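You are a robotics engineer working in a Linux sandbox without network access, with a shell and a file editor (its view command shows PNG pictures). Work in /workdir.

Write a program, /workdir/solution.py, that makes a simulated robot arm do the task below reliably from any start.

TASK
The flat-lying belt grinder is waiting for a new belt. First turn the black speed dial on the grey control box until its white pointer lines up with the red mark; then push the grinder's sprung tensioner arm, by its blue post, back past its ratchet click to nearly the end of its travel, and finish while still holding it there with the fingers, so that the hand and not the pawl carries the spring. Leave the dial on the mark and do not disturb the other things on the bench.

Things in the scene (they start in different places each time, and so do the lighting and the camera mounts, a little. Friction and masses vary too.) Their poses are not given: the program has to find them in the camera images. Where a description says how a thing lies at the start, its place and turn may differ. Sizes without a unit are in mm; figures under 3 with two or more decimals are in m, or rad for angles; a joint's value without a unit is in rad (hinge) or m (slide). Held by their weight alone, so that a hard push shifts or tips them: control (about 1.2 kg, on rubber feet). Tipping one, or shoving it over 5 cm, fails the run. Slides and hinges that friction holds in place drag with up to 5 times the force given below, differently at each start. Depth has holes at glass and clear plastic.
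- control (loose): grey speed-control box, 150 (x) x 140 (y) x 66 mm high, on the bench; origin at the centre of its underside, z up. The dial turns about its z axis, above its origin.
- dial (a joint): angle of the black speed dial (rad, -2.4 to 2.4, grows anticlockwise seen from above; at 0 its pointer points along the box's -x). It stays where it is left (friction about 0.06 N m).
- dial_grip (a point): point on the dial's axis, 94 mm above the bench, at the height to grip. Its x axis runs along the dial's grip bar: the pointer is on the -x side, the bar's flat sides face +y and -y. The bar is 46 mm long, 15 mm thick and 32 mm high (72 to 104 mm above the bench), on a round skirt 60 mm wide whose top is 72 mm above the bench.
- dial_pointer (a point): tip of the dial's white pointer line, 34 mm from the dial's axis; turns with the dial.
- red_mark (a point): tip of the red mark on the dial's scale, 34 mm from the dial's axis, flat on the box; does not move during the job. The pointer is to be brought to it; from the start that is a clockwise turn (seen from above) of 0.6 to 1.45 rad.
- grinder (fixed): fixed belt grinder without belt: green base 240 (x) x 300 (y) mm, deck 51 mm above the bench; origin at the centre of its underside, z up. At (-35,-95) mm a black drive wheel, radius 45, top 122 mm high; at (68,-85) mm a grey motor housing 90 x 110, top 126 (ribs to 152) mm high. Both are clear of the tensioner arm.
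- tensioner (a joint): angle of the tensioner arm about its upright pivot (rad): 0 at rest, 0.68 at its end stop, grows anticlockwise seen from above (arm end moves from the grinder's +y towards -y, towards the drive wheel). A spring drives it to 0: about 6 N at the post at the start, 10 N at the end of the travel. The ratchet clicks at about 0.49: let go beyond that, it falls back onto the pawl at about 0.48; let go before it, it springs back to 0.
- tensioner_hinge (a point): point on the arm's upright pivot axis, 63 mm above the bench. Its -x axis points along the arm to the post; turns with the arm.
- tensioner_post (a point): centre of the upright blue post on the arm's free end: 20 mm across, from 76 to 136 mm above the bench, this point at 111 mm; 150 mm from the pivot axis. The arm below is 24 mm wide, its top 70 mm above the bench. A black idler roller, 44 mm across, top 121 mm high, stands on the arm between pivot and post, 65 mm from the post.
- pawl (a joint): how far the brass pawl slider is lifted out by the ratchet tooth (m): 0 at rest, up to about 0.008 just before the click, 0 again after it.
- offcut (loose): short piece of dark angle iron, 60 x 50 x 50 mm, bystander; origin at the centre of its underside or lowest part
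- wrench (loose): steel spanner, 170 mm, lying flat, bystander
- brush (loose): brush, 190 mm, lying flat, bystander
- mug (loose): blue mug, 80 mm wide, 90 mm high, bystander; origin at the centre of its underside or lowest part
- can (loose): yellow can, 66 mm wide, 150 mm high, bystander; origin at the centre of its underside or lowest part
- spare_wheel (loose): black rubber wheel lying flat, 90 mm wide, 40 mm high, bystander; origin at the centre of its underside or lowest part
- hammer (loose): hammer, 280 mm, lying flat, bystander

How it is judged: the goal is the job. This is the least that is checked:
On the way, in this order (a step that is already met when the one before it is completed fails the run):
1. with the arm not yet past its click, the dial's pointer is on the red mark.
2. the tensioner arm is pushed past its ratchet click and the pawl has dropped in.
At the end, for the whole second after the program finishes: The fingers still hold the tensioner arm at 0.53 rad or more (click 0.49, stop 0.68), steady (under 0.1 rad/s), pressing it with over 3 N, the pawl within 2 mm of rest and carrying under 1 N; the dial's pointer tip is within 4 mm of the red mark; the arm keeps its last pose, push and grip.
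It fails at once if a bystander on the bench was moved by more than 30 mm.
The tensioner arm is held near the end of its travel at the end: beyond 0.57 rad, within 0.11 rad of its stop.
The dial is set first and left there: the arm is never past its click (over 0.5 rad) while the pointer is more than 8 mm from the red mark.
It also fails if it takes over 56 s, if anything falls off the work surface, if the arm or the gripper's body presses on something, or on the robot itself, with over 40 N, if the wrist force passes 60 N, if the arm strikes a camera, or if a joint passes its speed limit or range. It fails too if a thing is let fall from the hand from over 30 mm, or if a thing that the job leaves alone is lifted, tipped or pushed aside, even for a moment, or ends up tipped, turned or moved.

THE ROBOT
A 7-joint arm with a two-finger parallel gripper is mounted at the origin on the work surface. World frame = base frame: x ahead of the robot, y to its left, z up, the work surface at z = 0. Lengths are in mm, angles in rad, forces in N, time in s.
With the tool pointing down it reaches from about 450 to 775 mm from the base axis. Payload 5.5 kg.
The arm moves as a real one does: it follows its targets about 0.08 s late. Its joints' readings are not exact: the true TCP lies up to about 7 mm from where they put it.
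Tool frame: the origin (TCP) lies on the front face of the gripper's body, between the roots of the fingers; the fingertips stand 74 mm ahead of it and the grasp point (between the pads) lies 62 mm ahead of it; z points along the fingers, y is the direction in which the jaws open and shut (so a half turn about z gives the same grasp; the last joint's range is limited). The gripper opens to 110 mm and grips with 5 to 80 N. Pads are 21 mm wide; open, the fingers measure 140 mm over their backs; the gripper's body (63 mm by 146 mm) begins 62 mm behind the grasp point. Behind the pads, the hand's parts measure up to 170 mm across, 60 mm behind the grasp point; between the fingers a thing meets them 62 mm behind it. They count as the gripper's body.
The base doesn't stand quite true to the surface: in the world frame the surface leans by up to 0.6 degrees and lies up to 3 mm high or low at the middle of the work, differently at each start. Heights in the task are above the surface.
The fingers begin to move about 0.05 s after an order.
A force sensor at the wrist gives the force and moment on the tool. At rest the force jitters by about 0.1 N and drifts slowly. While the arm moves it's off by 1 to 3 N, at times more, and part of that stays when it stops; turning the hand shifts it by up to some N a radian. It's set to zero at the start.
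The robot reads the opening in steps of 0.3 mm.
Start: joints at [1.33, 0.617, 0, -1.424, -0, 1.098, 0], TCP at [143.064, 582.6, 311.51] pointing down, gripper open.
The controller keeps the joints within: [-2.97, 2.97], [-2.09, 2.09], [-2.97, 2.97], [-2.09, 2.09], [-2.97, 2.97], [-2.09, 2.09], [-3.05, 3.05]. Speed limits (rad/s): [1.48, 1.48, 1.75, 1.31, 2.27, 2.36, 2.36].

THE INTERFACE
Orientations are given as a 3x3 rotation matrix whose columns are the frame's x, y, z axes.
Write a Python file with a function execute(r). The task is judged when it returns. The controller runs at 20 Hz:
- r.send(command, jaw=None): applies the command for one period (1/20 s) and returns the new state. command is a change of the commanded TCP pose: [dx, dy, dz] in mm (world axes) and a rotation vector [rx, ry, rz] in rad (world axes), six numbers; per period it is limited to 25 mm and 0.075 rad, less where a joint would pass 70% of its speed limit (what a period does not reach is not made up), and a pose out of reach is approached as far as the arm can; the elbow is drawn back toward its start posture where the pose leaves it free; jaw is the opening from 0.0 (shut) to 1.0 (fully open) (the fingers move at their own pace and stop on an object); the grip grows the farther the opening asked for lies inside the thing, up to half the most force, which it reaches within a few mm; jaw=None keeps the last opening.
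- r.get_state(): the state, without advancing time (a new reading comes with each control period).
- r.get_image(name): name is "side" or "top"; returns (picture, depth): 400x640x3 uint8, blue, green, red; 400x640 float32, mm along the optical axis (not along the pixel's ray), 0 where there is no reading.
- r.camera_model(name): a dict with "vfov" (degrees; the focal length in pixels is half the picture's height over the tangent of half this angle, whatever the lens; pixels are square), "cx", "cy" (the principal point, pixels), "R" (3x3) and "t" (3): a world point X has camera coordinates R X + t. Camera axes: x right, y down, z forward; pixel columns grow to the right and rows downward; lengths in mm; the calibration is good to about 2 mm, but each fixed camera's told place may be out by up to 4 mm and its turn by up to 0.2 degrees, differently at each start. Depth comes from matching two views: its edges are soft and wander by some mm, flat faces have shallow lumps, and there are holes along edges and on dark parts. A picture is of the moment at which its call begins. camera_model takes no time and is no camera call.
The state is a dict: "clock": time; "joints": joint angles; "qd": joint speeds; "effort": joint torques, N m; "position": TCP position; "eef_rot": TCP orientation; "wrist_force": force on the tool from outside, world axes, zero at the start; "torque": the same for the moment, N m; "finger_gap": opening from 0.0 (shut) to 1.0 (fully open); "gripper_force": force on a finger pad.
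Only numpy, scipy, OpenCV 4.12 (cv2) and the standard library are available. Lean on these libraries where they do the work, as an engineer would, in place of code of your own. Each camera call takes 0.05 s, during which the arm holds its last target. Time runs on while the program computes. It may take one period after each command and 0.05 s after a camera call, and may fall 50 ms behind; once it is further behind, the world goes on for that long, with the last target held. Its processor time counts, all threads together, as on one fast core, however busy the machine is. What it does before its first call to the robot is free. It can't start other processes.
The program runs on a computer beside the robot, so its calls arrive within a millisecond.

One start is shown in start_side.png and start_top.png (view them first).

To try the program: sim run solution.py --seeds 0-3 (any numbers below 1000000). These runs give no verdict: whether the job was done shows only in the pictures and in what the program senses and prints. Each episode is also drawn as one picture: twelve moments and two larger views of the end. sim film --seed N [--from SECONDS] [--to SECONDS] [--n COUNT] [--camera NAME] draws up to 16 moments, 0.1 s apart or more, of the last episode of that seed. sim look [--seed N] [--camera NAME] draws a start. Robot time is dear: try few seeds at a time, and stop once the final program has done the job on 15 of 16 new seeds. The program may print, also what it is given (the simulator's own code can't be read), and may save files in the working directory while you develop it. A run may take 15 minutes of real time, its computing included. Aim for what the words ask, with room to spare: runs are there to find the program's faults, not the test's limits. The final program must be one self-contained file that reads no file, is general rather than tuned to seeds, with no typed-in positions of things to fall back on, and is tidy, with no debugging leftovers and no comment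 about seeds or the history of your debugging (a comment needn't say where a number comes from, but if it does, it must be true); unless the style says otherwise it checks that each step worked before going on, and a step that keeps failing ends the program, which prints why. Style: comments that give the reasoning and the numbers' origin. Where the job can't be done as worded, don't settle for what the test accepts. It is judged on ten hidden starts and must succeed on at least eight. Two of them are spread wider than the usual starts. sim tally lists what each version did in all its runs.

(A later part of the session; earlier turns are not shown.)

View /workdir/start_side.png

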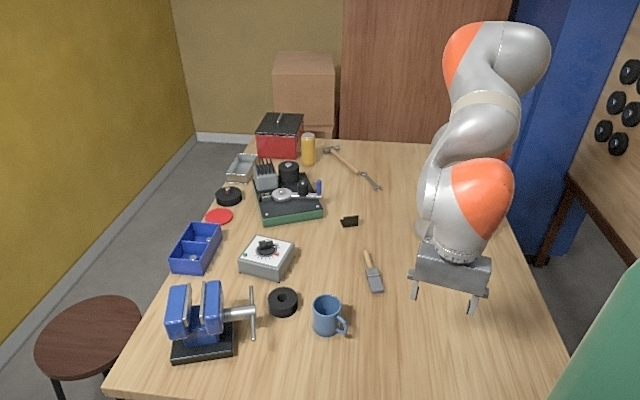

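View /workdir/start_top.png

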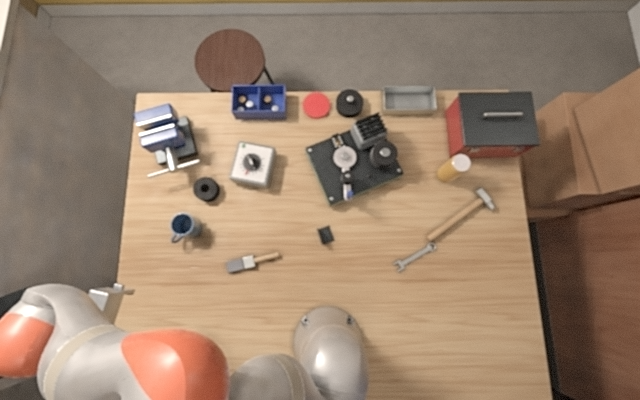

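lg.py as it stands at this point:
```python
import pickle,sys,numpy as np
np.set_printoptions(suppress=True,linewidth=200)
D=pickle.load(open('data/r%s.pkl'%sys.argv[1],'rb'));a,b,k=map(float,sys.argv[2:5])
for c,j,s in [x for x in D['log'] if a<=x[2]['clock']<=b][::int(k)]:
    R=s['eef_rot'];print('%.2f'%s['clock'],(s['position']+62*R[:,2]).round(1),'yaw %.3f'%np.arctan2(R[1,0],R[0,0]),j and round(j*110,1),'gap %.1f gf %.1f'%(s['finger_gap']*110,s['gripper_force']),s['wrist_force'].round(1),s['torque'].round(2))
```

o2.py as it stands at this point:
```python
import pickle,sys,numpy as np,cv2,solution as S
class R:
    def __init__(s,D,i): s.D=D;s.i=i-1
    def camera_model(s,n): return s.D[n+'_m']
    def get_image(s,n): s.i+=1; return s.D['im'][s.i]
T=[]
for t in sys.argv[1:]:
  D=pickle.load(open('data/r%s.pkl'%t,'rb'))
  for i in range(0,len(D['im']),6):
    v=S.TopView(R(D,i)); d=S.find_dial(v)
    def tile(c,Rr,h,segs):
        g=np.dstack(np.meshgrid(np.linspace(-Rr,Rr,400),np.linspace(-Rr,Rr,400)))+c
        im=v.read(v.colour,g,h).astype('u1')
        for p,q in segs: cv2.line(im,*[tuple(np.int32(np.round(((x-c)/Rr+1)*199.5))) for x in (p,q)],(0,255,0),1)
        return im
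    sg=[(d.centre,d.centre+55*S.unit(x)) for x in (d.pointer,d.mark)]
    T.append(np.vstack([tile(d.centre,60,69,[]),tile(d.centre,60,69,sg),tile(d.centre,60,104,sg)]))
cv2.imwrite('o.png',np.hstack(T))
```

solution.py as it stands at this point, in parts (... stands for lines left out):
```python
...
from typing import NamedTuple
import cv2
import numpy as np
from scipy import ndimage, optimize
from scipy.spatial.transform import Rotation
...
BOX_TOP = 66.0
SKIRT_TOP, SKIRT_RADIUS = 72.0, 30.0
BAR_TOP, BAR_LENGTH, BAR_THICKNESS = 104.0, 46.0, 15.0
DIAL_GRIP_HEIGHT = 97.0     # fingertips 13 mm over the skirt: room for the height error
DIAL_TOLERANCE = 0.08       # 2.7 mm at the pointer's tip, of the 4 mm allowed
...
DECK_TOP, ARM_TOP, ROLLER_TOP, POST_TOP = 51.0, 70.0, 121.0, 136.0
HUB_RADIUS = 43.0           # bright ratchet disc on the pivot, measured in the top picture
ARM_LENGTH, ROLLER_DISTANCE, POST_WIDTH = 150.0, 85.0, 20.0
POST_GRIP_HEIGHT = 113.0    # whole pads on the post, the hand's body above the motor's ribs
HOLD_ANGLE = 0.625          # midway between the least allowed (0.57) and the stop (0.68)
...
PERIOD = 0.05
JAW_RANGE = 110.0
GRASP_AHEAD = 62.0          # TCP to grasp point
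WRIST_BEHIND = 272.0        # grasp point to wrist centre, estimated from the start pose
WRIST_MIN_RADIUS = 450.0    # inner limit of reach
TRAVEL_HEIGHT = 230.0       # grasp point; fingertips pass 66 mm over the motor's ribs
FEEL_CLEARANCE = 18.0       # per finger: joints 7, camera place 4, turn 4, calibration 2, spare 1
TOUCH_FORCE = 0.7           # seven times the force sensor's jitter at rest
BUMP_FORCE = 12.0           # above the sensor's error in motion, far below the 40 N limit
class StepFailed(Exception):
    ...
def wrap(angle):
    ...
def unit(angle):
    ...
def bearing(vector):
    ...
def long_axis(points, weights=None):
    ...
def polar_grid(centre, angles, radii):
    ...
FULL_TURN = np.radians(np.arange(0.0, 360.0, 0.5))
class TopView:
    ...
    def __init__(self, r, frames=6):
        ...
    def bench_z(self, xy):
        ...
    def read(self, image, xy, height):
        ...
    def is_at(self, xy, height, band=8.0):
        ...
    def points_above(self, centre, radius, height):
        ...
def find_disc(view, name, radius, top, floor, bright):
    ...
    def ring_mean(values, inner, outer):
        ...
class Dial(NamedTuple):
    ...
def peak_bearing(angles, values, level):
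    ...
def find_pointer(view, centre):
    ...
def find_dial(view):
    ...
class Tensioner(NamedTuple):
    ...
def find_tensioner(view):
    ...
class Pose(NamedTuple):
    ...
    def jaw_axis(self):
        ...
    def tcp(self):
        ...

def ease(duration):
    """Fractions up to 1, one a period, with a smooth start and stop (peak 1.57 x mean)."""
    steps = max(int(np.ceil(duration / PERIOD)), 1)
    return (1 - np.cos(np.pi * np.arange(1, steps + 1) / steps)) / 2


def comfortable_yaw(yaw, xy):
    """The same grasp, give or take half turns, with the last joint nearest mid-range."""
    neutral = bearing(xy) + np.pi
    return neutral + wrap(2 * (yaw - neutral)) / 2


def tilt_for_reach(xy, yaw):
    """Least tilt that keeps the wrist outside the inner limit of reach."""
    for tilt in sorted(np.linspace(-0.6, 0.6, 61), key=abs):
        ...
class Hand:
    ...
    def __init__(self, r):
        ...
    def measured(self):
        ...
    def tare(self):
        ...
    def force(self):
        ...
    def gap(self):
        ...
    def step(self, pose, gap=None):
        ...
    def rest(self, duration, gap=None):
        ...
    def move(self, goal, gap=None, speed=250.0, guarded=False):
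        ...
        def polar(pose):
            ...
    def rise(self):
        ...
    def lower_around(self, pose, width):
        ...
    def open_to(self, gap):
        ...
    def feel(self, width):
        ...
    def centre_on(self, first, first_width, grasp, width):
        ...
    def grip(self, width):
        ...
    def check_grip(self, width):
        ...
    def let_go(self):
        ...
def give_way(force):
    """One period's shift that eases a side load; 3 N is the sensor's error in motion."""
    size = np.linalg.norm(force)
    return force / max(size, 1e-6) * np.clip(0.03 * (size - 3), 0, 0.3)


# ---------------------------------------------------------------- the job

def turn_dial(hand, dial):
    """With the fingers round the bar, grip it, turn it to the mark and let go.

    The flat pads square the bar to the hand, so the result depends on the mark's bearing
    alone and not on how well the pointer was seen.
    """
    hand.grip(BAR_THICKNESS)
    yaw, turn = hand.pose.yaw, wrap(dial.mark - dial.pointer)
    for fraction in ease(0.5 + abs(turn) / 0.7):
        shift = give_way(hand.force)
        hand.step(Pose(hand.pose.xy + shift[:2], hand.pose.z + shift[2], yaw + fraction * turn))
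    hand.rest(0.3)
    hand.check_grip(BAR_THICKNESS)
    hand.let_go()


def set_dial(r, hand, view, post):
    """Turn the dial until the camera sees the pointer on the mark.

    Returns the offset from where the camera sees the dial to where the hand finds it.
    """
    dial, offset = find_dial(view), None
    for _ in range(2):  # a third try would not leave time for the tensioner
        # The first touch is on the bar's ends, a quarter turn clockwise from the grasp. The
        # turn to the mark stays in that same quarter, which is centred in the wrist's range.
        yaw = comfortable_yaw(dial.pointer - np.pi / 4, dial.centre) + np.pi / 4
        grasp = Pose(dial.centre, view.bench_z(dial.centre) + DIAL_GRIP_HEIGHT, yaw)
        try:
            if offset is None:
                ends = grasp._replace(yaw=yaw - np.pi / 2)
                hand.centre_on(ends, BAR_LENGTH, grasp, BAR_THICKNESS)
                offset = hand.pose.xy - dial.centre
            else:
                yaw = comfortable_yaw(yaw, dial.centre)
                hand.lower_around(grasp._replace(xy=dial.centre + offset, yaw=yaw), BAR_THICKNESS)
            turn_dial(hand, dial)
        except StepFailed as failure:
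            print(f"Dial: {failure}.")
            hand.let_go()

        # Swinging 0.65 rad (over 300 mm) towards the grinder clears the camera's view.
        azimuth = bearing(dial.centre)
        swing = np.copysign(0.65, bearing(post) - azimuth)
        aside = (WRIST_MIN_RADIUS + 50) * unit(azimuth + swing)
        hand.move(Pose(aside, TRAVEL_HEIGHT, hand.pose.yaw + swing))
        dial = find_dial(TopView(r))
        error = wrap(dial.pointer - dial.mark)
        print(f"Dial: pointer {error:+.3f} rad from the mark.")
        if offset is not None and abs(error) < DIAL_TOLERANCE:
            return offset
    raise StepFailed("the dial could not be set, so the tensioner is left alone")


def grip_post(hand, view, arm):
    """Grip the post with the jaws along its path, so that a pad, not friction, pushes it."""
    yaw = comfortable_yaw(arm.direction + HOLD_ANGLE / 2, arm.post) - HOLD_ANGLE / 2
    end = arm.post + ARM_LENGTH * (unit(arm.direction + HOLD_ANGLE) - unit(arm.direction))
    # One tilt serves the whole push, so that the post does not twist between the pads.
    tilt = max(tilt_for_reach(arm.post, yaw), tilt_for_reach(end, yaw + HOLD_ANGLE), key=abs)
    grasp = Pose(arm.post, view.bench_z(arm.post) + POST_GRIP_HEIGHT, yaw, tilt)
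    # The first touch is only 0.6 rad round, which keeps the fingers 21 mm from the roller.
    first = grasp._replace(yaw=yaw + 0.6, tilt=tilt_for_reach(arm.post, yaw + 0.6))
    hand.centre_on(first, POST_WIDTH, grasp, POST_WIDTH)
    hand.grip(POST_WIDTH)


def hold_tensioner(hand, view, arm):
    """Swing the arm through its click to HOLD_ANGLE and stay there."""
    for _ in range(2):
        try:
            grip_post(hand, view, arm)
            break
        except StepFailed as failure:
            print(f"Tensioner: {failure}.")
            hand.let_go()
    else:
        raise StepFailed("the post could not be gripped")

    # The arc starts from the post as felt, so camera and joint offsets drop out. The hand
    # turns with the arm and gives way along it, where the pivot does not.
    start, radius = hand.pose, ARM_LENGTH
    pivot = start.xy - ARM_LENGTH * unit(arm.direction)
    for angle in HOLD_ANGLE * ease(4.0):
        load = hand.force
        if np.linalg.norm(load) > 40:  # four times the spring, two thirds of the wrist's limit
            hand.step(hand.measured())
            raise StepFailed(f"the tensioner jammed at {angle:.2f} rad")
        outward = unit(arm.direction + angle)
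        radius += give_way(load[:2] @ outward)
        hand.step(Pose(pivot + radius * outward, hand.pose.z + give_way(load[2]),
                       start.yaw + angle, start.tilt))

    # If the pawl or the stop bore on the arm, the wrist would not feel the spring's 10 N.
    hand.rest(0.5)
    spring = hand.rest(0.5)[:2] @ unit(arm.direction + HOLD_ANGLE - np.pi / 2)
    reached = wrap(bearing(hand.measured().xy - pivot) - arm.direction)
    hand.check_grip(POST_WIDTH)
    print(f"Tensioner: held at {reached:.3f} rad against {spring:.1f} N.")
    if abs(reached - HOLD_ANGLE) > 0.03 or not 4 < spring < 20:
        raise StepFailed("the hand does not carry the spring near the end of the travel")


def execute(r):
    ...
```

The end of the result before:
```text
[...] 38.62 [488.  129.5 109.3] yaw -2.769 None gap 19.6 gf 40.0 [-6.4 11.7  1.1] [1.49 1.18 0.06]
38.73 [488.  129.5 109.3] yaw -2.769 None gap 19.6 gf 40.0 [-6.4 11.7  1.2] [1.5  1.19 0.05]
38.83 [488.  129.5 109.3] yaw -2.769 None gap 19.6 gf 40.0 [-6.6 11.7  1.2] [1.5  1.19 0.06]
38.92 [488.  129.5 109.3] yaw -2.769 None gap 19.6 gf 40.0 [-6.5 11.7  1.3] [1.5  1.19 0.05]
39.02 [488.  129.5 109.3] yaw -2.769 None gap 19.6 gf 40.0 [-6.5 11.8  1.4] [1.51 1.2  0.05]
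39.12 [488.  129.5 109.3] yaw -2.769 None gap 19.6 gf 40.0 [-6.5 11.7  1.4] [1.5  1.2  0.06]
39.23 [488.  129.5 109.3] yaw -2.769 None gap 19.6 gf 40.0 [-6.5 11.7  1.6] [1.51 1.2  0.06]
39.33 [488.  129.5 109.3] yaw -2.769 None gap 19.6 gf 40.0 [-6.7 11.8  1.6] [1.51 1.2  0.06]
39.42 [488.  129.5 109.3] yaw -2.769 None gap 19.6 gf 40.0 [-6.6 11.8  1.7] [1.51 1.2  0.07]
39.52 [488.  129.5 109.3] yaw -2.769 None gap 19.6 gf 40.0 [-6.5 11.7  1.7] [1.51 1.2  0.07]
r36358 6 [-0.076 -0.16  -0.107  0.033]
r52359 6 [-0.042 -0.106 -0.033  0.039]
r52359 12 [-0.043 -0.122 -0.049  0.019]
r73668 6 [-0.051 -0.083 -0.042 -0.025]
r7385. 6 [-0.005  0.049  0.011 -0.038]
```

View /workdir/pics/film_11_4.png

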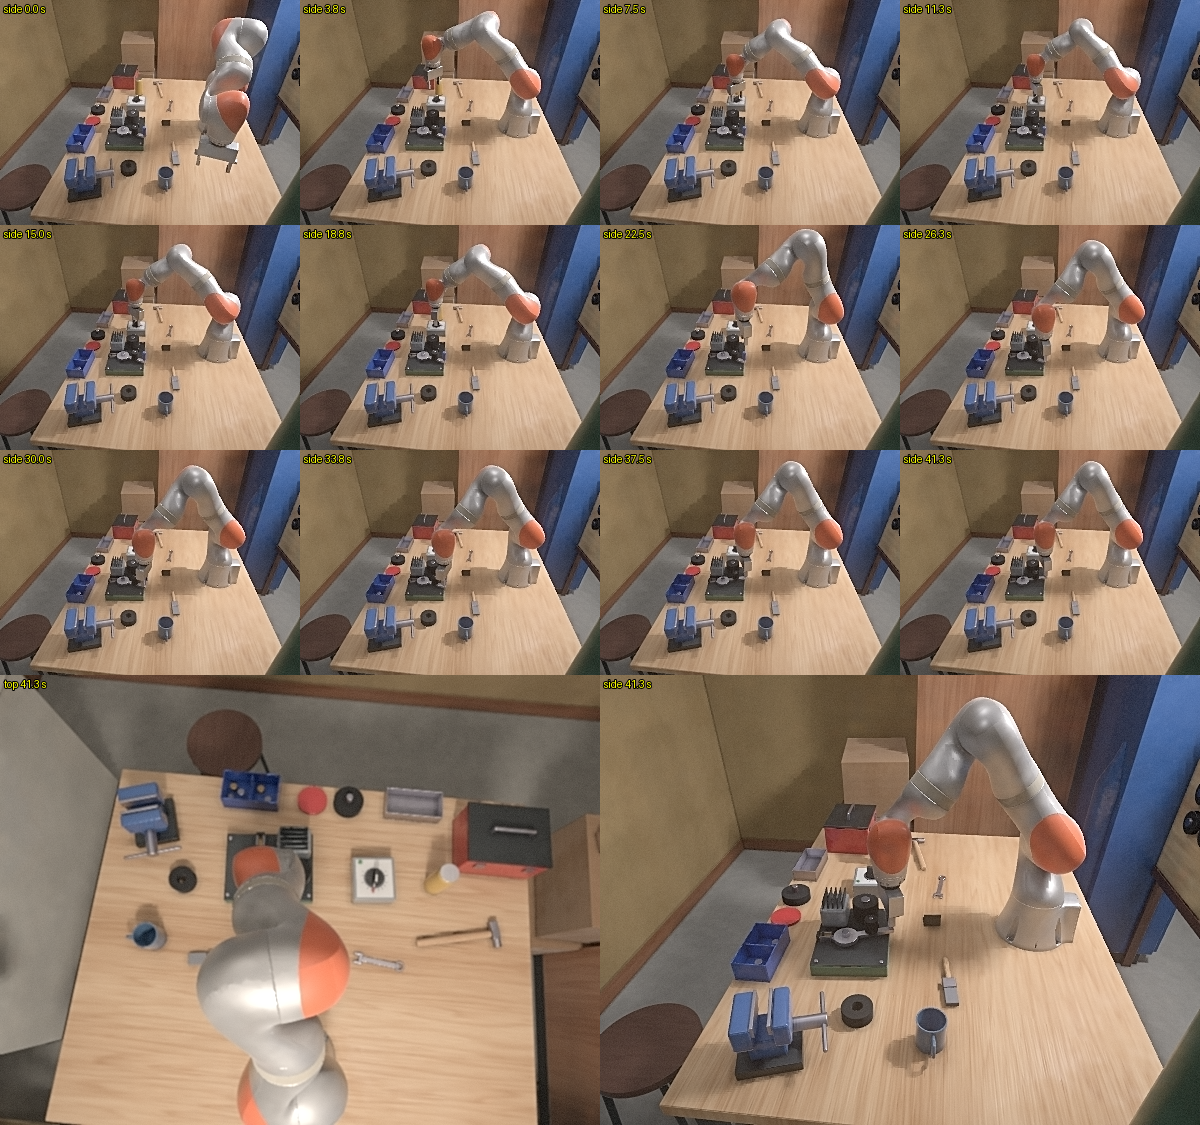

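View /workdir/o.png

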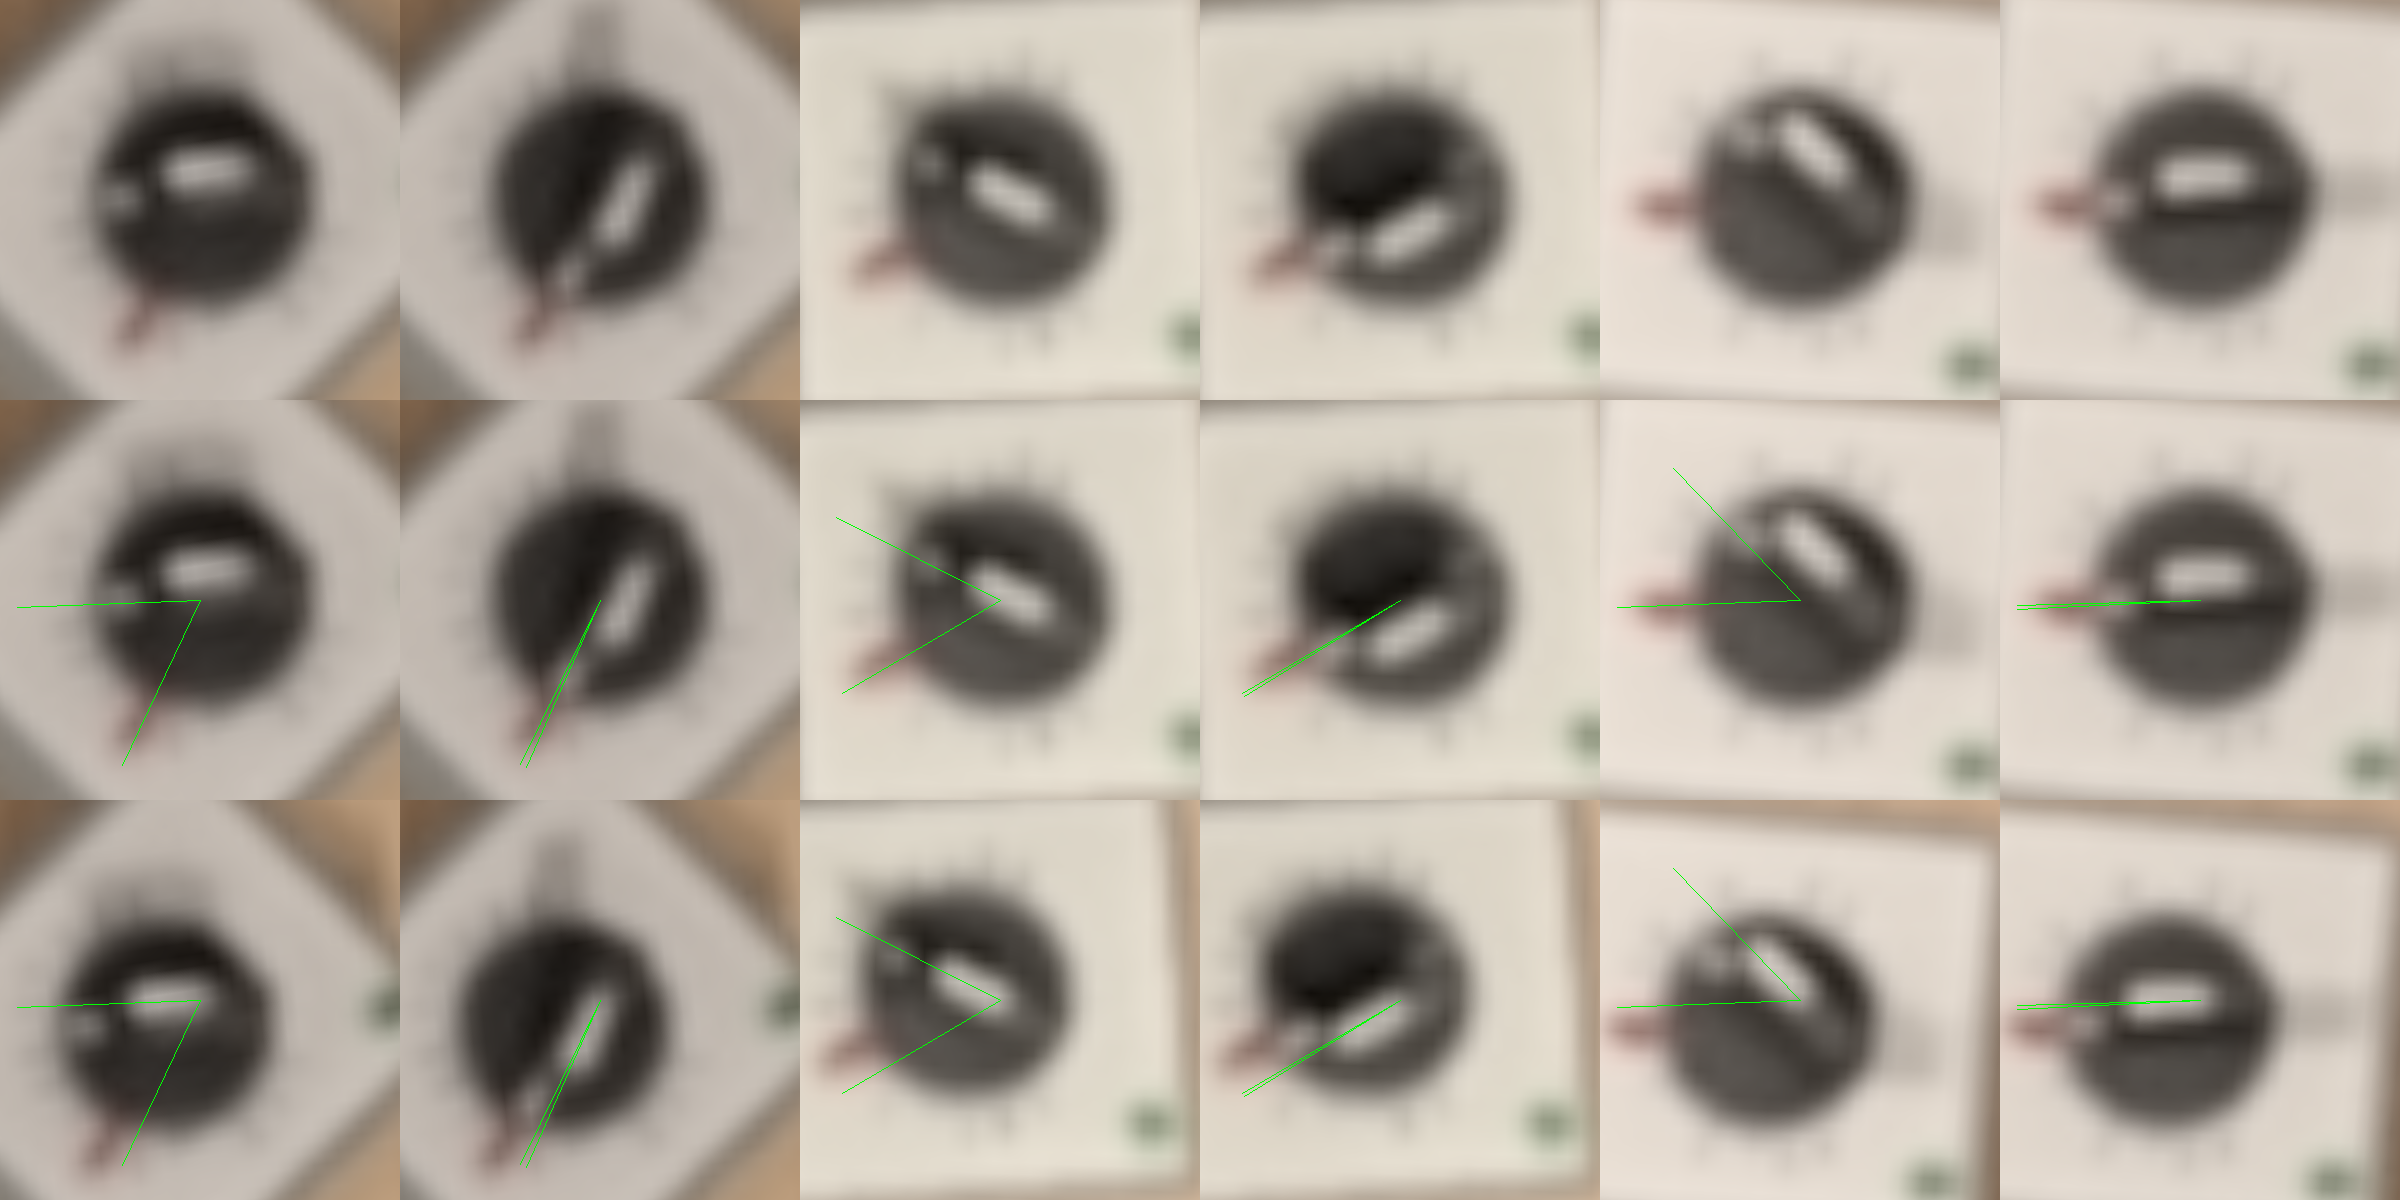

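```bash
cd /workdir; sed 's/ease(4.0)/ease(8.0)/' solution.py > ex.py; cat >> ex.py <<'E'
import pickle
_h=hold_tensioner
def hold_tensioner(hand,view,arm):
    st=hand.step; ims=[]; y0=[]; L=[]
    def step(p,g=None):
        st(p,g)
        if hand.state['gripper_force']>30:
            if not y0: y0.append(p.yaw)
            a=wrap(hand.measured().yaw-y0[0]); L.append((a,hand.force[:2]@unit(arm.direction+a-np.pi/2)))
            if len(ims)<8 and a>[-1,.27,.33,.39,.45,.49,.53,.61][len(ims)]: ims.append((a,hand.r.get_image('side')[0]))
    hand.step=step
    _h(hand,view,arm)
    p=hand.pose; d=arm.direction+HOLD_ANGLE
    for a in np.arange(0,.09,.0015):
        hand.step(p._replace(xy=p.xy+150*(unit(d+a)-unit(d)),yaw=p.yaw+a))
        if L[-1][1]>20: break
    print(' '.join('%.3f:%.1f'%x for x in L[::2]))
    pickle.dump((ims,hand.r.camera_model('side'),arm.post-150*unit(arm.direction)),open('/workdir/data/x.pkl','wb'))
E
sim run ex.py --seeds 4; python3 - <<'E'
import pickle,cv2,numpy as np
ims,m,p=pickle.load(open('/workdir/data/x.pkl','rb'));c=m['R']@np.r_[p,65]+m['t'];f=200/np.tan(np.radians(m['vfov'])/2);u,v=int(c[0]/c[2]*f+m['cx']),int(c[1]/c[2]*f+m['cy'])
T=[cv2.putText(cv2.resize(i[v-30:v+20,u-45:u+65],None,fx=7,fy=7,interpolation=2),'%.2f'%a,(5,25),0,1,(0,255,0),2) for a,i in ims]
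cv2.imwrite('/workdir/o.png',np.hstack([np.vstack(T[:4]),np.vstack(T[4:])]))
E
```

View /workdir/o.png

```text
seed 4: ran (46.98 s, 0.18 s of it while the program computed)
  peaks (forces smoothed over 0.04 s; joint_speed as a share of its limit): {'wrist_N': 23.63, 'joint_speed': 0.52}
  printed:
    Dial: pointer -0.021 rad from the mark.
    Tensioner: held at 0.621 rad against 8.6 N.
    0.000:2.2 0.000:2.1 0.000:2.0 0.000:2.1 0.000:2.1 0.000:2.2 0.000:2.5 0.001:3.4 0.002:4.8 0.004:5.4 0.006:5.4 0.008:5.4 0.011:5.4 0.015:5.6 0.019:5.3 0.023:5.7 0.028:6.0 0.033:6.0 0.039:6.4 0.045:6.4 0.052:6.3 0.058:6.4 0.066:6.5 0.073:6.5 0.082:6.1 0.090:6.8 0.099:6.8 0.108:7.1 0.117:7.0 0.127:6.5 0.137:7.0 0.147:6.8 0.158:6.8 0.169:6.9 0.180:7.1 0.191:7.5 0.202:6.8 0.214:7.6 0.226:8.0 0.237:8.0 0.249:7.8 0.261:7.9 0.274:8.2 0.287:8.1 0.298:9.6 0.310:12.6 0.323:16.1 0.335:20.7 0.348:9.8 0.359:7.2 0.371:7.8 0.383:7.9 0.395:8.1 0.408:8.0 0.419:7.7 0.430:8.1 0.441:7.9 0.452:7.1 0.464:7.4 0.474:7.3 0.484:7.5 0.494:7.9 0.505:7.9 0.514:7.9 0.523:8.3 0.532:7.5 0.541:7.9 0.549:7.8 0.557:8.4 0.564:8.0 0.571:7.8 0.578:8.2 0.584:8.5 0.590:8.5 0.596:8.0 0.601:8.2 0.605:8.2 0.609:8.0 0.614:8.2 0.616:8.0 0.619:8.1 0.621:8.6 0.623:8.6 0.624:8.5 0.625:8.5 0.625:8.7 0.625:8.5 0.625:8.5 0.625:8.5 0.625:8.5 0.625:8.5 0.625:8.6 0.625:8.6 0.625:8.6 0.625:8.5 0.625:8.6 0.627:8.6 0.629:8.3 0.632:8.8 0.635:8.6 0.638:8.3 0.641:8.5 0.644:8.8 0.647:8.5 0.650:8.9 0.653:9.3 0.656:9.1 0.659:8.9 0.662:8.8 0.665:8.7 0.668:8.9 0.671:9.0 0.674:9.1 0.677:8.9 0.680:8.7 0.683:8.6 0.686:12.2 0.689:16.4 0.693:20.4
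seed 4 drawn, picture: /workdir/pics/film_12_4.png
1 run
```

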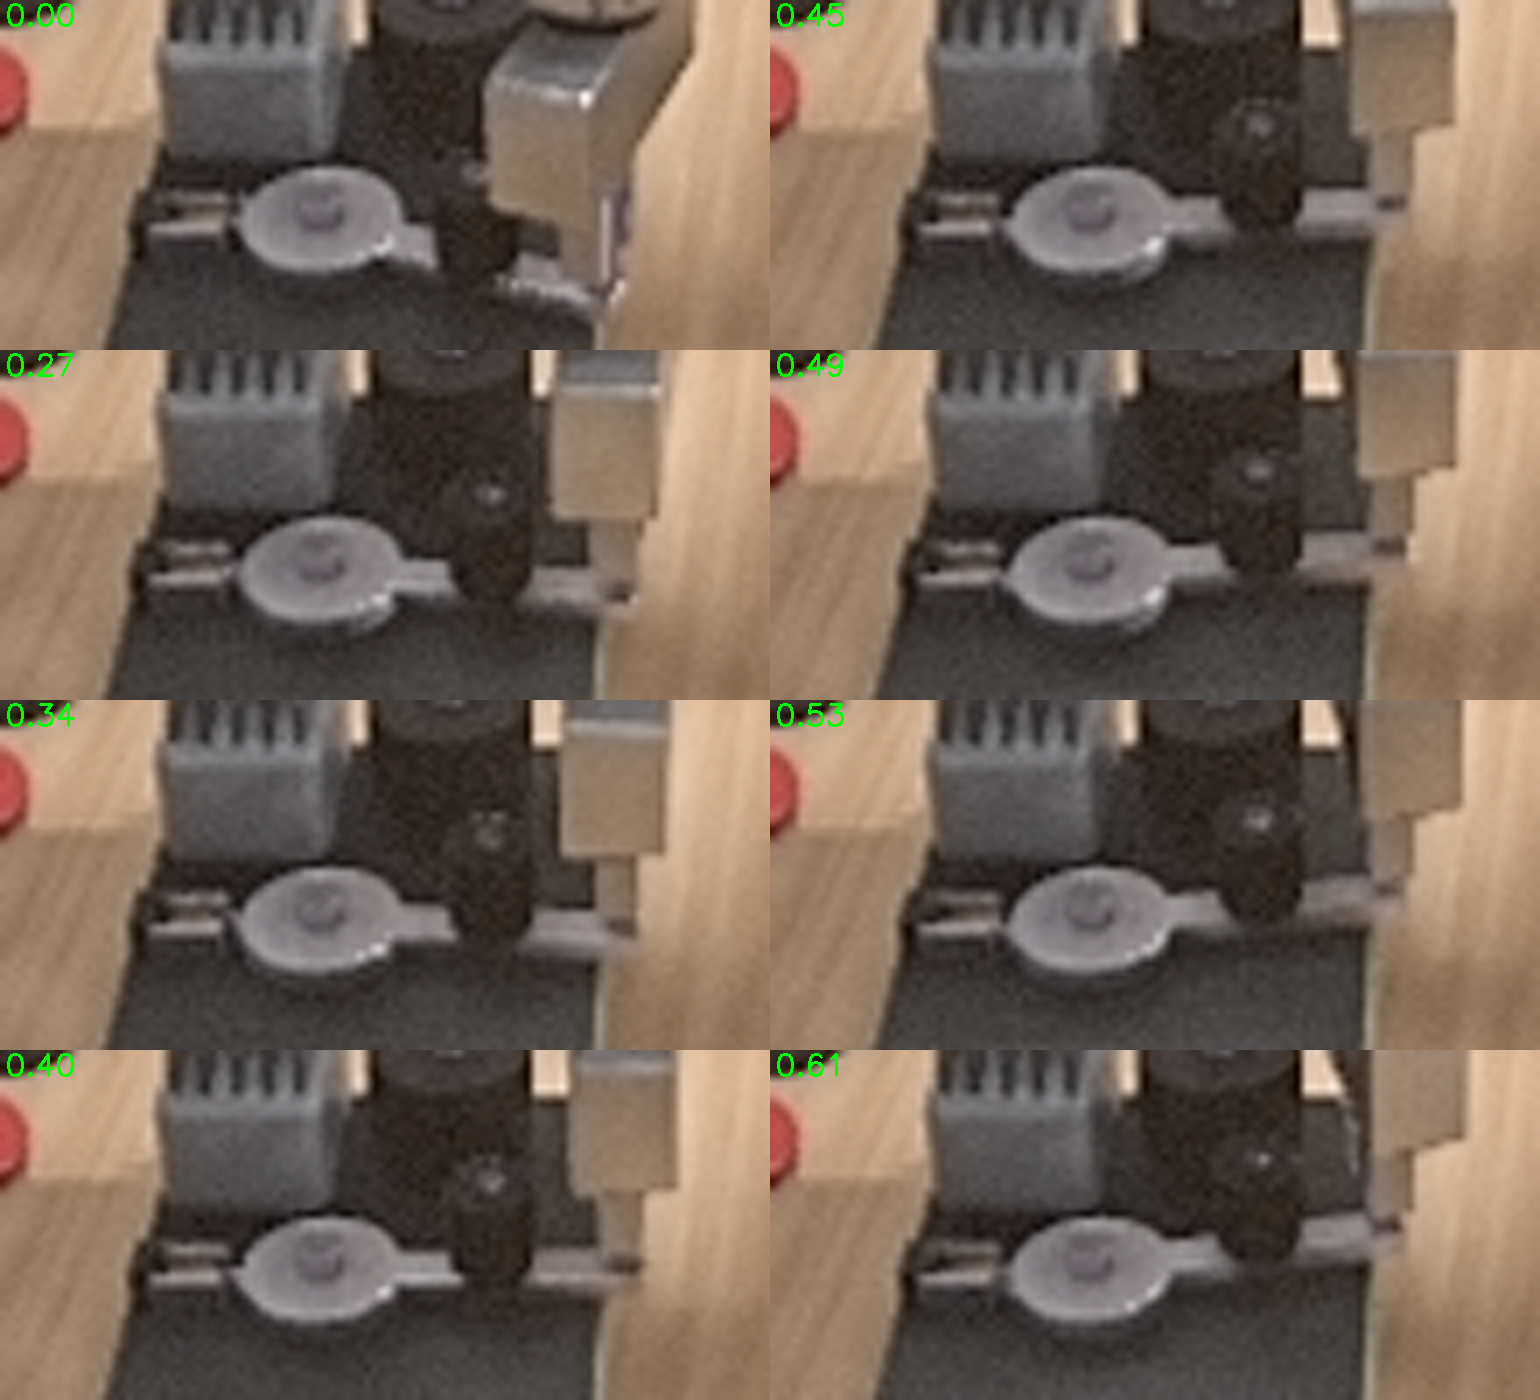

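```bash
cd /workdir; python3 - <<'E'
s=open('solution.py').read()
def rep(a,b):
    global s
    assert s.count(a)==1,a
    s=s.replace(a,b)
rep("    # turns with the arm and gives way along it, where the pivot does not.\n","""    # turns with the arm and gives way along it and in height, where the pivot does not.
    # Lifting the pawl takes about 25 N at the post (measured), less the slower the push.
""")
rep("ease(4.0)","ease(5.5)")
rep("> 40:  # four times the spring, two thirds of the wrist's limit","> 45:  # three quarters of the wrist's limit")
i=s.index("        # The first touch is on the bar's ends"); j=s.index("            turn_dial(hand, dial)\n        except")
s=s[:i]+'''        try:
            offset = reach_dial(hand, view, dial, offset)
'''+s[j:]
rep("def turn_dial(hand, dial):",'''def reach_dial(hand, view, dial, offset):
    """Centre the open fingers on the bar.

    Returns the offset from where the camera sees the dial to where the hand finds it. It
    is felt for unless it is known already.
    """
    height = view.bench_z(dial.centre) + DIAL_GRIP_HEIGHT
    if offset is None:
        # The first touch is on the bar's ends, a quarter turn clockwise from the grasp:
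        # the same quarter of the wrist's range that the turn to the mark needs.
        grasp = Pose(dial.centre, height, comfortable_yaw(dial.pointer, -np.pi / 2, dial.centre))
        hand.centre_on(grasp._replace(yaw=grasp.yaw - np.pi / 2), BAR_LENGTH, grasp, BAR_THICKNESS)
    else:
        yaw = comfortable_yaw(dial.pointer, wrap(dial.mark - dial.pointer), dial.centre)
        hand.lower_around(Pose(dial.centre + offset, height, yaw), BAR_THICKNESS)
    return hand.pose.xy - dial.centre


def turn_dial(hand, dial):''')
rep('''on the mark.

    Returns the offset from where the camera sees the dial to where the hand finds it.
    """''','''on the mark; returns the felt offset."""''')
rep('''def comfortable_yaw(yaw, xy):
    """The same grasp, give or take half turns, with the last joint nearest mid-range."""
    neutral = bearing(xy) + np.pi
''','''def comfortable_yaw(yaw, turn, xy):
    """The same grasp, give or take half turns, that centres a turn in the last joint's range."""
    neutral = bearing(xy) + np.pi - turn / 2  # with that joint at 0, tool x points at the base
''')
rep("comfortable_yaw(arm.direction + HOLD_ANGLE / 2, arm.post) - HOLD_ANGLE / 2","comfortable_yaw(arm.direction, HOLD_ANGLE, arm.post)")
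rep('''        dial = find_dial(TopView(r))
        error = wrap(dial.pointer - dial.mark)
        print(f"Dial: pointer {error:+.3f} rad from the mark.")''','''        before, dial = dial, find_dial(TopView(r))
        error, moved = wrap(dial.pointer - dial.mark), np.linalg.norm(dial.centre - before.centre)
        print(f"Dial: pointer {error:+.3f} rad from the mark, box moved {moved:.1f} mm.")''')
open('solution.py','w').write(s)
E
sim run solution.py --seeds 100-105
```

```text
seed 100: ran (41.12 s, 0.17 s of it while the program computed)
  peaks (forces smoothed over 0.04 s; joint_speed as a share of its limit): {'wrist_N': 24.15, 'joint_speed': 0.54}
  printed:
    Dial: pointer -0.011 rad from the mark, box moved 0.3 mm.
    Tensioner: held at 0.620 rad against 9.4 N.
seed 101: ran (41.31 s, 0.11 s of it while the program computed)
  peaks (forces smoothed over 0.04 s; joint_speed as a share of its limit): {'wrist_N': 25.83, 'joint_speed': 0.51}
  printed:
    Dial: pointer -0.009 rad from the mark, box moved 0.3 mm.
    Tensioner: held at 0.621 rad against 9.0 N.
seed 102: ran (49.11 s, 0.21 s of it while the program computed)
  peaks (forces smoothed over 0.04 s; joint_speed as a share of its limit): {'wrist_N': 26.33, 'joint_speed': 0.5}
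  printed:
    Dial: no proper grip: opening 19.6 mm, expected 15.
    Dial: pointer +1.308 rad from the mark, box moved 2.4 mm.
    Dial: pointer +0.055 rad from the mark, box moved 3.6 mm.
    Tensioner: held at 0.621 rad against 8.1 N.
seed 103: ran (41.0 s, 0.1 s of it while the program computed)
  peaks (forces smoothed over 0.04 s; joint_speed as a share of its limit): {'wrist_N': 24.33, 'joint_speed': 0.54}
  printed:
    Dial: pointer +0.007 rad from the mark, box moved 0.4 mm.
    Tensioner: held at 0.621 rad against 9.5 N.
seed 104: ran (41.45 s, 0.1 s of it while the program computed)
  peaks (forces smoothed over 0.04 s; joint_speed as a share of its limit): {'wrist_N': 26.09, 'joint_speed': 0.51}
  printed:
    Dial: pointer -0.004 rad from the mark, box moved 0.1 mm.
    Tensioner: held at 0.620 rad against 11.0 N.
seed 105: ran (40.92 s, 0.12 s of it while the program computed)
  peaks (forces smoothed over 0.04 s; joint_speed as a share of its limit): {'wrist_N': 23.71, 'joint_speed': 0.52}
  printed:
    Dial: pointer -0.036 rad from the mark, box moved 0.8 mm.
    Tensioner: held at 0.621 rad against 8.3 N.
seed 100 drawn, picture: /workdir/pics/film_18_100.png
seed 101 drawn, picture: /workdir/pics/film_18_101.png
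seed 102 drawn, picture: /workdir/pics/film_18_102.png
seed 103 drawn, picture: /workdir/pics/film_18_103.png
seed 104 drawn, picture: /workdir/pics/film_18_104.png
seed 105 drawn, picture: /workdir/pics/film_18_105.png
6 run
```

```bash
cd /workdir; cat solution.py tail.py > dev.py; sim run dev.py --seeds 102 | tee out.txt; t=$(grep -o 'tag [0-9]*' out.txt | cut -d' ' -f2); python3 lg.py $t 6 17 3; python3 o2.py $t
```

View /workdir/o.png

```text
seed 102: ran (50.23 s, 0.38 s of it while the program computed)
  peaks (forces smoothed over 0.04 s; joint_speed as a share of its limit): {'wrist_N': 26.12, 'joint_speed': 0.5}
  printed:
      arm [419.9 299.7] 2.899
      dial [ 586.3 -174.2] -1.89 3.007
      t 8.5 feel 46: -9.5 tilt 0.00 [ 586. -174.]
      t 13.2 feel 15: -4.9 tilt 0.00 [ 583. -183.]
      grip at [ 587.9 -184.8]
      t 15.1 gap 19.6 grip 32.4 [0.7 0.2 0.6]
    Dial: no proper grip: opening 19.6 mm, expected 15.
      dial [ 588.6 -175.1] -2.004 3.002
    Dial: pointer +1.277 rad from the mark, box moved 2.5 mm.
      grip at [ 590.2 -185.6]
      t 24.1 gap 16.4 grip 36.6 [ 0.7 -0.5 -0.3]
      t 26.8 gap 14.9 grip 39.8 [ 0.4  2.8 -1.6]
      dial [ 592.  -176.4] 3.046 3.009
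    Dial: pointer +0.037 rad from the mark, box moved 3.6 mm.
      t 35.5 feel 20: 6.7 tilt 0.00 [422. 289.]
      t 39.5 feel 20: 1.3 tilt 0.00 [419. 295.]
      grip at [421.4 296.2]
      t 41.3 gap 19.6 grip 40.0 [ 0.9  3.9 -2.2]
      t 47.8 gap 19.6 grip 40.0 [-5.9  6.3 -1.7]
    Tensioner: held at 0.621 rad against 8.0 N.
      end 47.8 tag 30966
seed 102 drawn, picture: /workdir/pics/film_19_102.png
1 run
6.02 [ 586.3 -174.2  115.1] yaw 2.823 None gap 81.9 gf 0.0 [ 0.1  0.6 -0.1] [-0.01  0.   -0.  ]
6.17 [ 586.2 -174.2  106.7] yaw 2.823 None gap 81.9 gf 0.0 [0.5 0.3 0.1] [-0.01  0.    0.  ]
6.32 [ 586.2 -174.2  100.3] yaw 2.823 None gap 81.9 gf 0.0 [ 0.4  0.5 -0.4] [-0.01  0.01 -0.  ]
6.47 [ 586.2 -174.2   97. ] yaw 2.823 None gap 81.9 gf 0.0 [ 0.8  0.1 -0.5] [-0.01  0.   -0.  ]
6.62 [ 586.2 -174.2   96.5] yaw 2.823 None gap 81.9 gf 0.0 [0.8 0.2 0.2] [-0.01  0.01 -0.01]
6.77 [ 586.3 -174.2   96.5] yaw 2.823 82.0 gap 81.9 gf 0.0 [0.7 0.3 0.2] [-0. -0.  0.]
6.92 [ 586.3 -174.2   96.5] yaw 2.823 None gap 81.9 gf 0.0 [0.7 0.3 0.1] [-0.01  0.   -0.  ]
7.07 [ 586.2 -174.2   96.5] yaw 2.823 80.6 gap 81.6 gf 0.0 [0.7 0.3 0. ] [-0.01  0.    0.  ]
7.22 [ 586.2 -174.2   96.5] yaw 2.823 78.5 gap 79.5 gf 0.0 [0.7 0.3 0.1] [-0.01  0.01 -0.01]
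7.37 [ 586.2 -174.2   96.5] yaw 2.823 76.4 gap 77.5 gf 0.0 [0.8 0.3 0.2] [-0.  0. -0.]
7.52 [ 586.3 -174.2   96.5] yaw 2.823 74.3 gap 75.4 gf 0.0 [0.8 0.4 0.2] [-0.01  0.   -0.01]
7.67 [ 586.3 -174.2   96.5] yaw 2.823 72.2 gap 73.3 gf 0.0 [0.9 0.3 0.2] [-0.    0.01 -0.  ]
7.82 [ 586.3 -174.2   96.5] yaw 2.823 70.1 gap 71.2 gf 0.0 [0.8 0.3 0.2] [-0.    0.01  0.  ]
7.97 [ 586.3 -174.2   96.5] yaw 2.823 68.0 gap 69.1 gf 0.0 [0.8 0.4 0.2] [-0.01  0.   -0.  ]
8.12 [ 586.3 -174.2   96.5] yaw 2.823 65.9 gap 67.0 gf 0.0 [0.9 0.3 0.2] [-0.01  0.01  0.  ]
8.27 [ 586.2 -174.3   96.5] yaw 2.823 63.8 gap 64.9 gf 0.9 [ 0.3 -1.3  0.3] [-0.33  0.12 -0.01]
8.42 [ 586.2 -174.3   96.5] yaw 2.823 82.0 gap 78.8 gf 0.0 [1.  0.4 0.2] [ 0.  0. -0.]
8.57 [ 586.3 -174.2   96.5] yaw 2.823 None gap 81.9 gf 0.0 [0.9 0.2 0.1] [-0.01  0.01  0.  ]
8.72 [ 586.2 -174.3   96.5] yaw 2.845 None gap 81.9 gf 0.0 [0.9 0.8 0.5] [-0.01 -0.   -0.01]
8.87 [ 586.1 -174.7   96.5] yaw 2.916 None gap 81.9 gf 0.0 [-0.   1.1  0.4] [ 0.    0.   -0.01]
9.02 [ 585.8 -175.4   96.5] yaw 3.035 None gap 81.9 gf 0.0 [ 0.7 -0.1  0.6] [-0.01  0.   -0.01]
9.17 [ 585.6 -176.3   96.5] yaw -3.091 None gap 81.9 gf 0.0 [0.7 0.1 0.5] [-0.01  0.   -0.  ]
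9.32 [ 585.2 -177.4   96.5] yaw -2.905 None gap 81.9 gf 0.0 [0.2 1.  0.6] [ 0.    0.01 -0.01]
9.47 [ 584.8 -178.6   96.4] yaw -2.704 None gap 81.9 gf 0.0 [ 0.2  0.7 -0.1] [-0.01  0.01 -0.  ]
9.62 [ 584.4 -179.7   96.5] yaw -2.501 None gap 81.9 gf 0.0 [ 0.2  0.9 -0.1] [-0.01  0.    0.01]
9.77 [ 584.1 -180.8   96.4] yaw -2.309 None gap 81.9 gf 0.0 [-0.4  0.7  0.3] [-0.01  0.01  0.  ]
9.92 [ 583.8 -181.8   96.5] yaw -2.143 None gap 81.9 gf 0.0 [ 0.3  0.2 -0.5] [-0.    0.01  0.  ]
10.07 [ 583.5 -182.6   96.5] yaw -2.012 None gap 81.9 gf 0.0 [ 0.   0.9 -1. ] [-0.01  0.01  0.01]
10.22 [ 583.3 -183.    96.5] yaw -1.927 None gap 81.9 gf 0.0 [-0.2  0.2  0.3] [-0.01  0.01  0.  ]
10.37 [ 583.3 -183.2   96.5] yaw -1.893 None gap 81.9 gf 0.0 [-0.2  0.3  0.1] [-0.01  0.    0.01]
10.52 [ 583.3 -183.2   96.5] yaw -1.890 None gap 81.9 gf 0.0 [-0.   0.3  0.2] [-0.01  0.01  0.  ]
10.67 [ 583.3 -183.2   96.5] yaw -1.890 51.0 gap 73.0 gf 0.0 [-0.1  0.4  0.1] [-0.01  0.01  0.01]
10.82 [ 583.3 -183.2   96.5] yaw -1.890 51.0 gap 51.9 gf 0.0 [0.1 0.4 0. ] [-0.01  0.01 -0.  ]
10.97 [ 583.3 -183.2   96.5] yaw -1.890 None gap 51.1 gf 0.0 [0.1 0.4 0.2] [-0.01  0.01 -0.  ]
11.12 [ 583.3 -183.2   96.5] yaw -1.890 49.6 gap 50.6 gf 0.0 [ 0.1  0.4 -0. ] [-0.01  0.    0.  ]
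11.27 [ 583.3 -183.2   96.5] yaw -1.890 47.5 gap 48.5 gf 0.0 [0.1 0.4 0.2] [-0.01  0.01  0.  ]
11.42 [ 583.3 -183.2   96.5] yaw -1.890 45.4 gap 46.4 gf 0.0 [0.1 0.4 0.1] [-0.01  0.01  0.  ]
11.57 [ 583.3 -183.2   96.5] yaw -1.890 43.3 gap 44.3 gf 0.0 [0.1 0.5 0.1] [-0.01  0.01 -0.  ]
11.72 [ 583.3 -183.2   96.5] yaw -1.890 41.2 gap 42.3 gf 0.0 [0.1 0.5 0.1] [-0.    0.01 -0.  ]
11.87 [ 583.3 -183.2   96.5] yaw -1.890 39.1 gap 40.2 gf 0.0 [0.  0.4 0.1] [-0.01  0.01 -0.  ]
12.02 [ 583.3 -183.2   96.5] yaw -1.890 37.0 gap 38.1 gf 0.0 [0.1 0.4 0.2] [-0.01  0.01  0.  ]
12.17 [ 583.3 -183.2   96.5] yaw -1.890 34.9 gap 36.0 gf 0.0 [0.1 0.3 0.1] [-0.01  0.01 -0.  ]
12.32 [ 583.3 -183.2   96.5] yaw -1.890 32.8 gap 33.9 gf 0.0 [0.  0.3 0.1] [-0.01  0.01 -0.  ]
12.47 [ 583.3 -183.2   96.5] yaw -1.890 30.7 gap 31.8 gf 0.0 [0.1 0.3 0.1] [-0.01  0.01  0.  ]
12.62 [ 583.3 -183.2   96.5] yaw -1.890 28.6 gap 29.7 gf 0.0 [-0.1  0.3 -0. ] [-0.01  0.01  0.  ]
12.77 [ 583.3 -183.2   96.5] yaw -1.890 26.5 gap 27.6 gf 0.0 [-0.1  0.3  0.1] [-0.01  0.01  0.  ]
12.92 [ 583.3 -183.2   96.5] yaw -1.890 24.4 gap 25.6 gf 0.0 [-0.   0.3  0.1] [-0.01  0.01  0.  ]
13.07 [ 583.3 -183.2   96.5] yaw -1.890 51.0 gap 33.1 gf 0.0 [-0.   0.5 -0.2] [-0.01  0.01  0.  ]
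13.22 [ 583.3 -183.2   96.5] yaw -1.890 51.0 gap 50.3 gf 0.0 [-0.1  0.4  0. ] [-0.01  0.01 -0.  ]
13.37 [ 584.2 -183.5   96.5] yaw -1.890 None gap 50.9 gf 0.0 [-0.5  0.2  0.3] [-0.    0.03 -0.  ]
13.52 [ 587.2 -184.5   96.5] yaw -1.890 None gap 51.1 gf 0.0 [0.5 0.1 0.1] [-0.02 -0.02  0.  ]
13.67 [ 587.9 -184.8   96.5] yaw -1.890 None gap 51.1 gf 0.0 [-0.2  0.6  0.1] [-0.    0.01 -0.01]
13.82 [ 587.9 -184.8   96.5] yaw -1.890 21.0 gap 51.1 gf 0.0 [-0.3  0.6  0.2] [-0.01  0.01  0.01]
13.97 [ 587.5 -184.7   96.4] yaw -1.890 21.0 gap 23.7 gf 2.8 [-5.9  2.2  2.9] [ 0.3   1.12 -0.05]
14.12 [ 587.4 -184.6   96.4] yaw -1.890 None gap 21.1 gf 4.1 [-7.4  2.7  3.9] [ 0.39  1.44 -0.07]
14.27 [ 587.4 -184.6   96.4] yaw -1.890 19.0 gap 20.6 gf 15.8 [-6.8  2.8  4.3] [ 0.38  1.32 -0.28]
14.42 [ 587.4 -184.6   96.4] yaw -1.890 16.0 gap 19.6 gf 32.4 [-6.6  2.6  4. ] [ 0.36  1.34 -0.27]
14.57 [ 587.5 -184.6   96.4] yaw -1.890 13.0 gap 19.6 gf 32.4 [-6.7  2.7  4.1] [ 0.37  1.34 -0.28]
14.72 [ 587.5 -184.6   96.4] yaw -1.890 10.0 gap 19.6 gf 32.4 [-6.6  2.7  4.3] [ 0.38  1.34 -0.27]
14.87 [ 587.5 -184.6   96.4] yaw -1.890 7.0 gap 19.6 gf 32.4 [-6.6  2.7  4.5] [ 0.38  1.34 -0.27]
15.02 [ 587.5 -184.6   96.4] yaw -1.890 None gap 19.6 gf 32.4 [-6.7  2.8  4.4] [ 0.4   1.34 -0.27]
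15.17 [ 587.8 -184.7   96.4] yaw -1.890 39.6 gap 28.4 gf 0.0 [-0.   0.3  0. ] [-0.01 -0.01  0.  ]
15.32 [ 587.9 -184.8   96.5] yaw -1.890 39.6 gap 39.1 gf 0.0 [-0.1  0.4  0.1] [-0.01  0.01 -0.  ]
15.47 [ 587.8 -184.7   99.6] yaw -1.890 None gap 39.6 gf 0.0 [-0.5 -0.2 -2.5] [-0.    0.01 -0.  ]
15.62 [ 587.8 -184.7  117. ] yaw -1.890 None gap 39.6 gf 0.0 [ 0.6  0.5 -1.3] [-0.01  0.01 -0.  ]
15.77 [ 587.9 -184.8  146.9] yaw -1.890 None gap 39.6 gf 0.0 [ 0.3 -0.  -0.9] [-0.01  0.01  0.  ]
15.92 [ 588.  -184.8  181.2] yaw -1.890 None gap 39.6 gf 0.0 [ 0.4 -0.3  0.7] [-0.01  0.01  0.  ]
16.07 [ 588.1 -184.8  210.7] yaw -1.890 None gap 39.6 gf 0.0 [ 0.5 -0.7  1.7] [-0.01 -0.    0.  ]
16.22 [ 588.1 -184.8  227.4] yaw -1.890 None gap 39.6 gf 0.0 [-0.4  0.3  1.8] [-0. -0.  0.]
16.37 [ 588.  -184.8  230. ] yaw -1.890 None gap 39.6 gf 0.0 [-0.3  0.2  0.1] [-0.01  0.01 -0.  ]
16.52 [ 587.9 -184.7  230. ] yaw -1.890 None gap 39.6 gf 0.0 [-0.4 -0.5  0.1] [-0.05  0.01 -0.  ]
16.67 [ 588. -177.  230.] yaw -1.878 None gap 39.6 gf 0.0 [ 0.6 -2.3  0.1] [-0.14  0.   -0.  ]
16.82 [ 587.9 -151.4  230. ] yaw -1.839 None gap 39.6 gf 0.0 [ 1.2 -2.5 -0.8] [-0.12 -0.01 -0.  ]
16.97 [ 585.3 -110.1  230. ] yaw -1.774 None gap 39.6 gf 0.0 [ 0.7 -1.3 -1.3] [-0.08 -0.03 -0.  ]
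```

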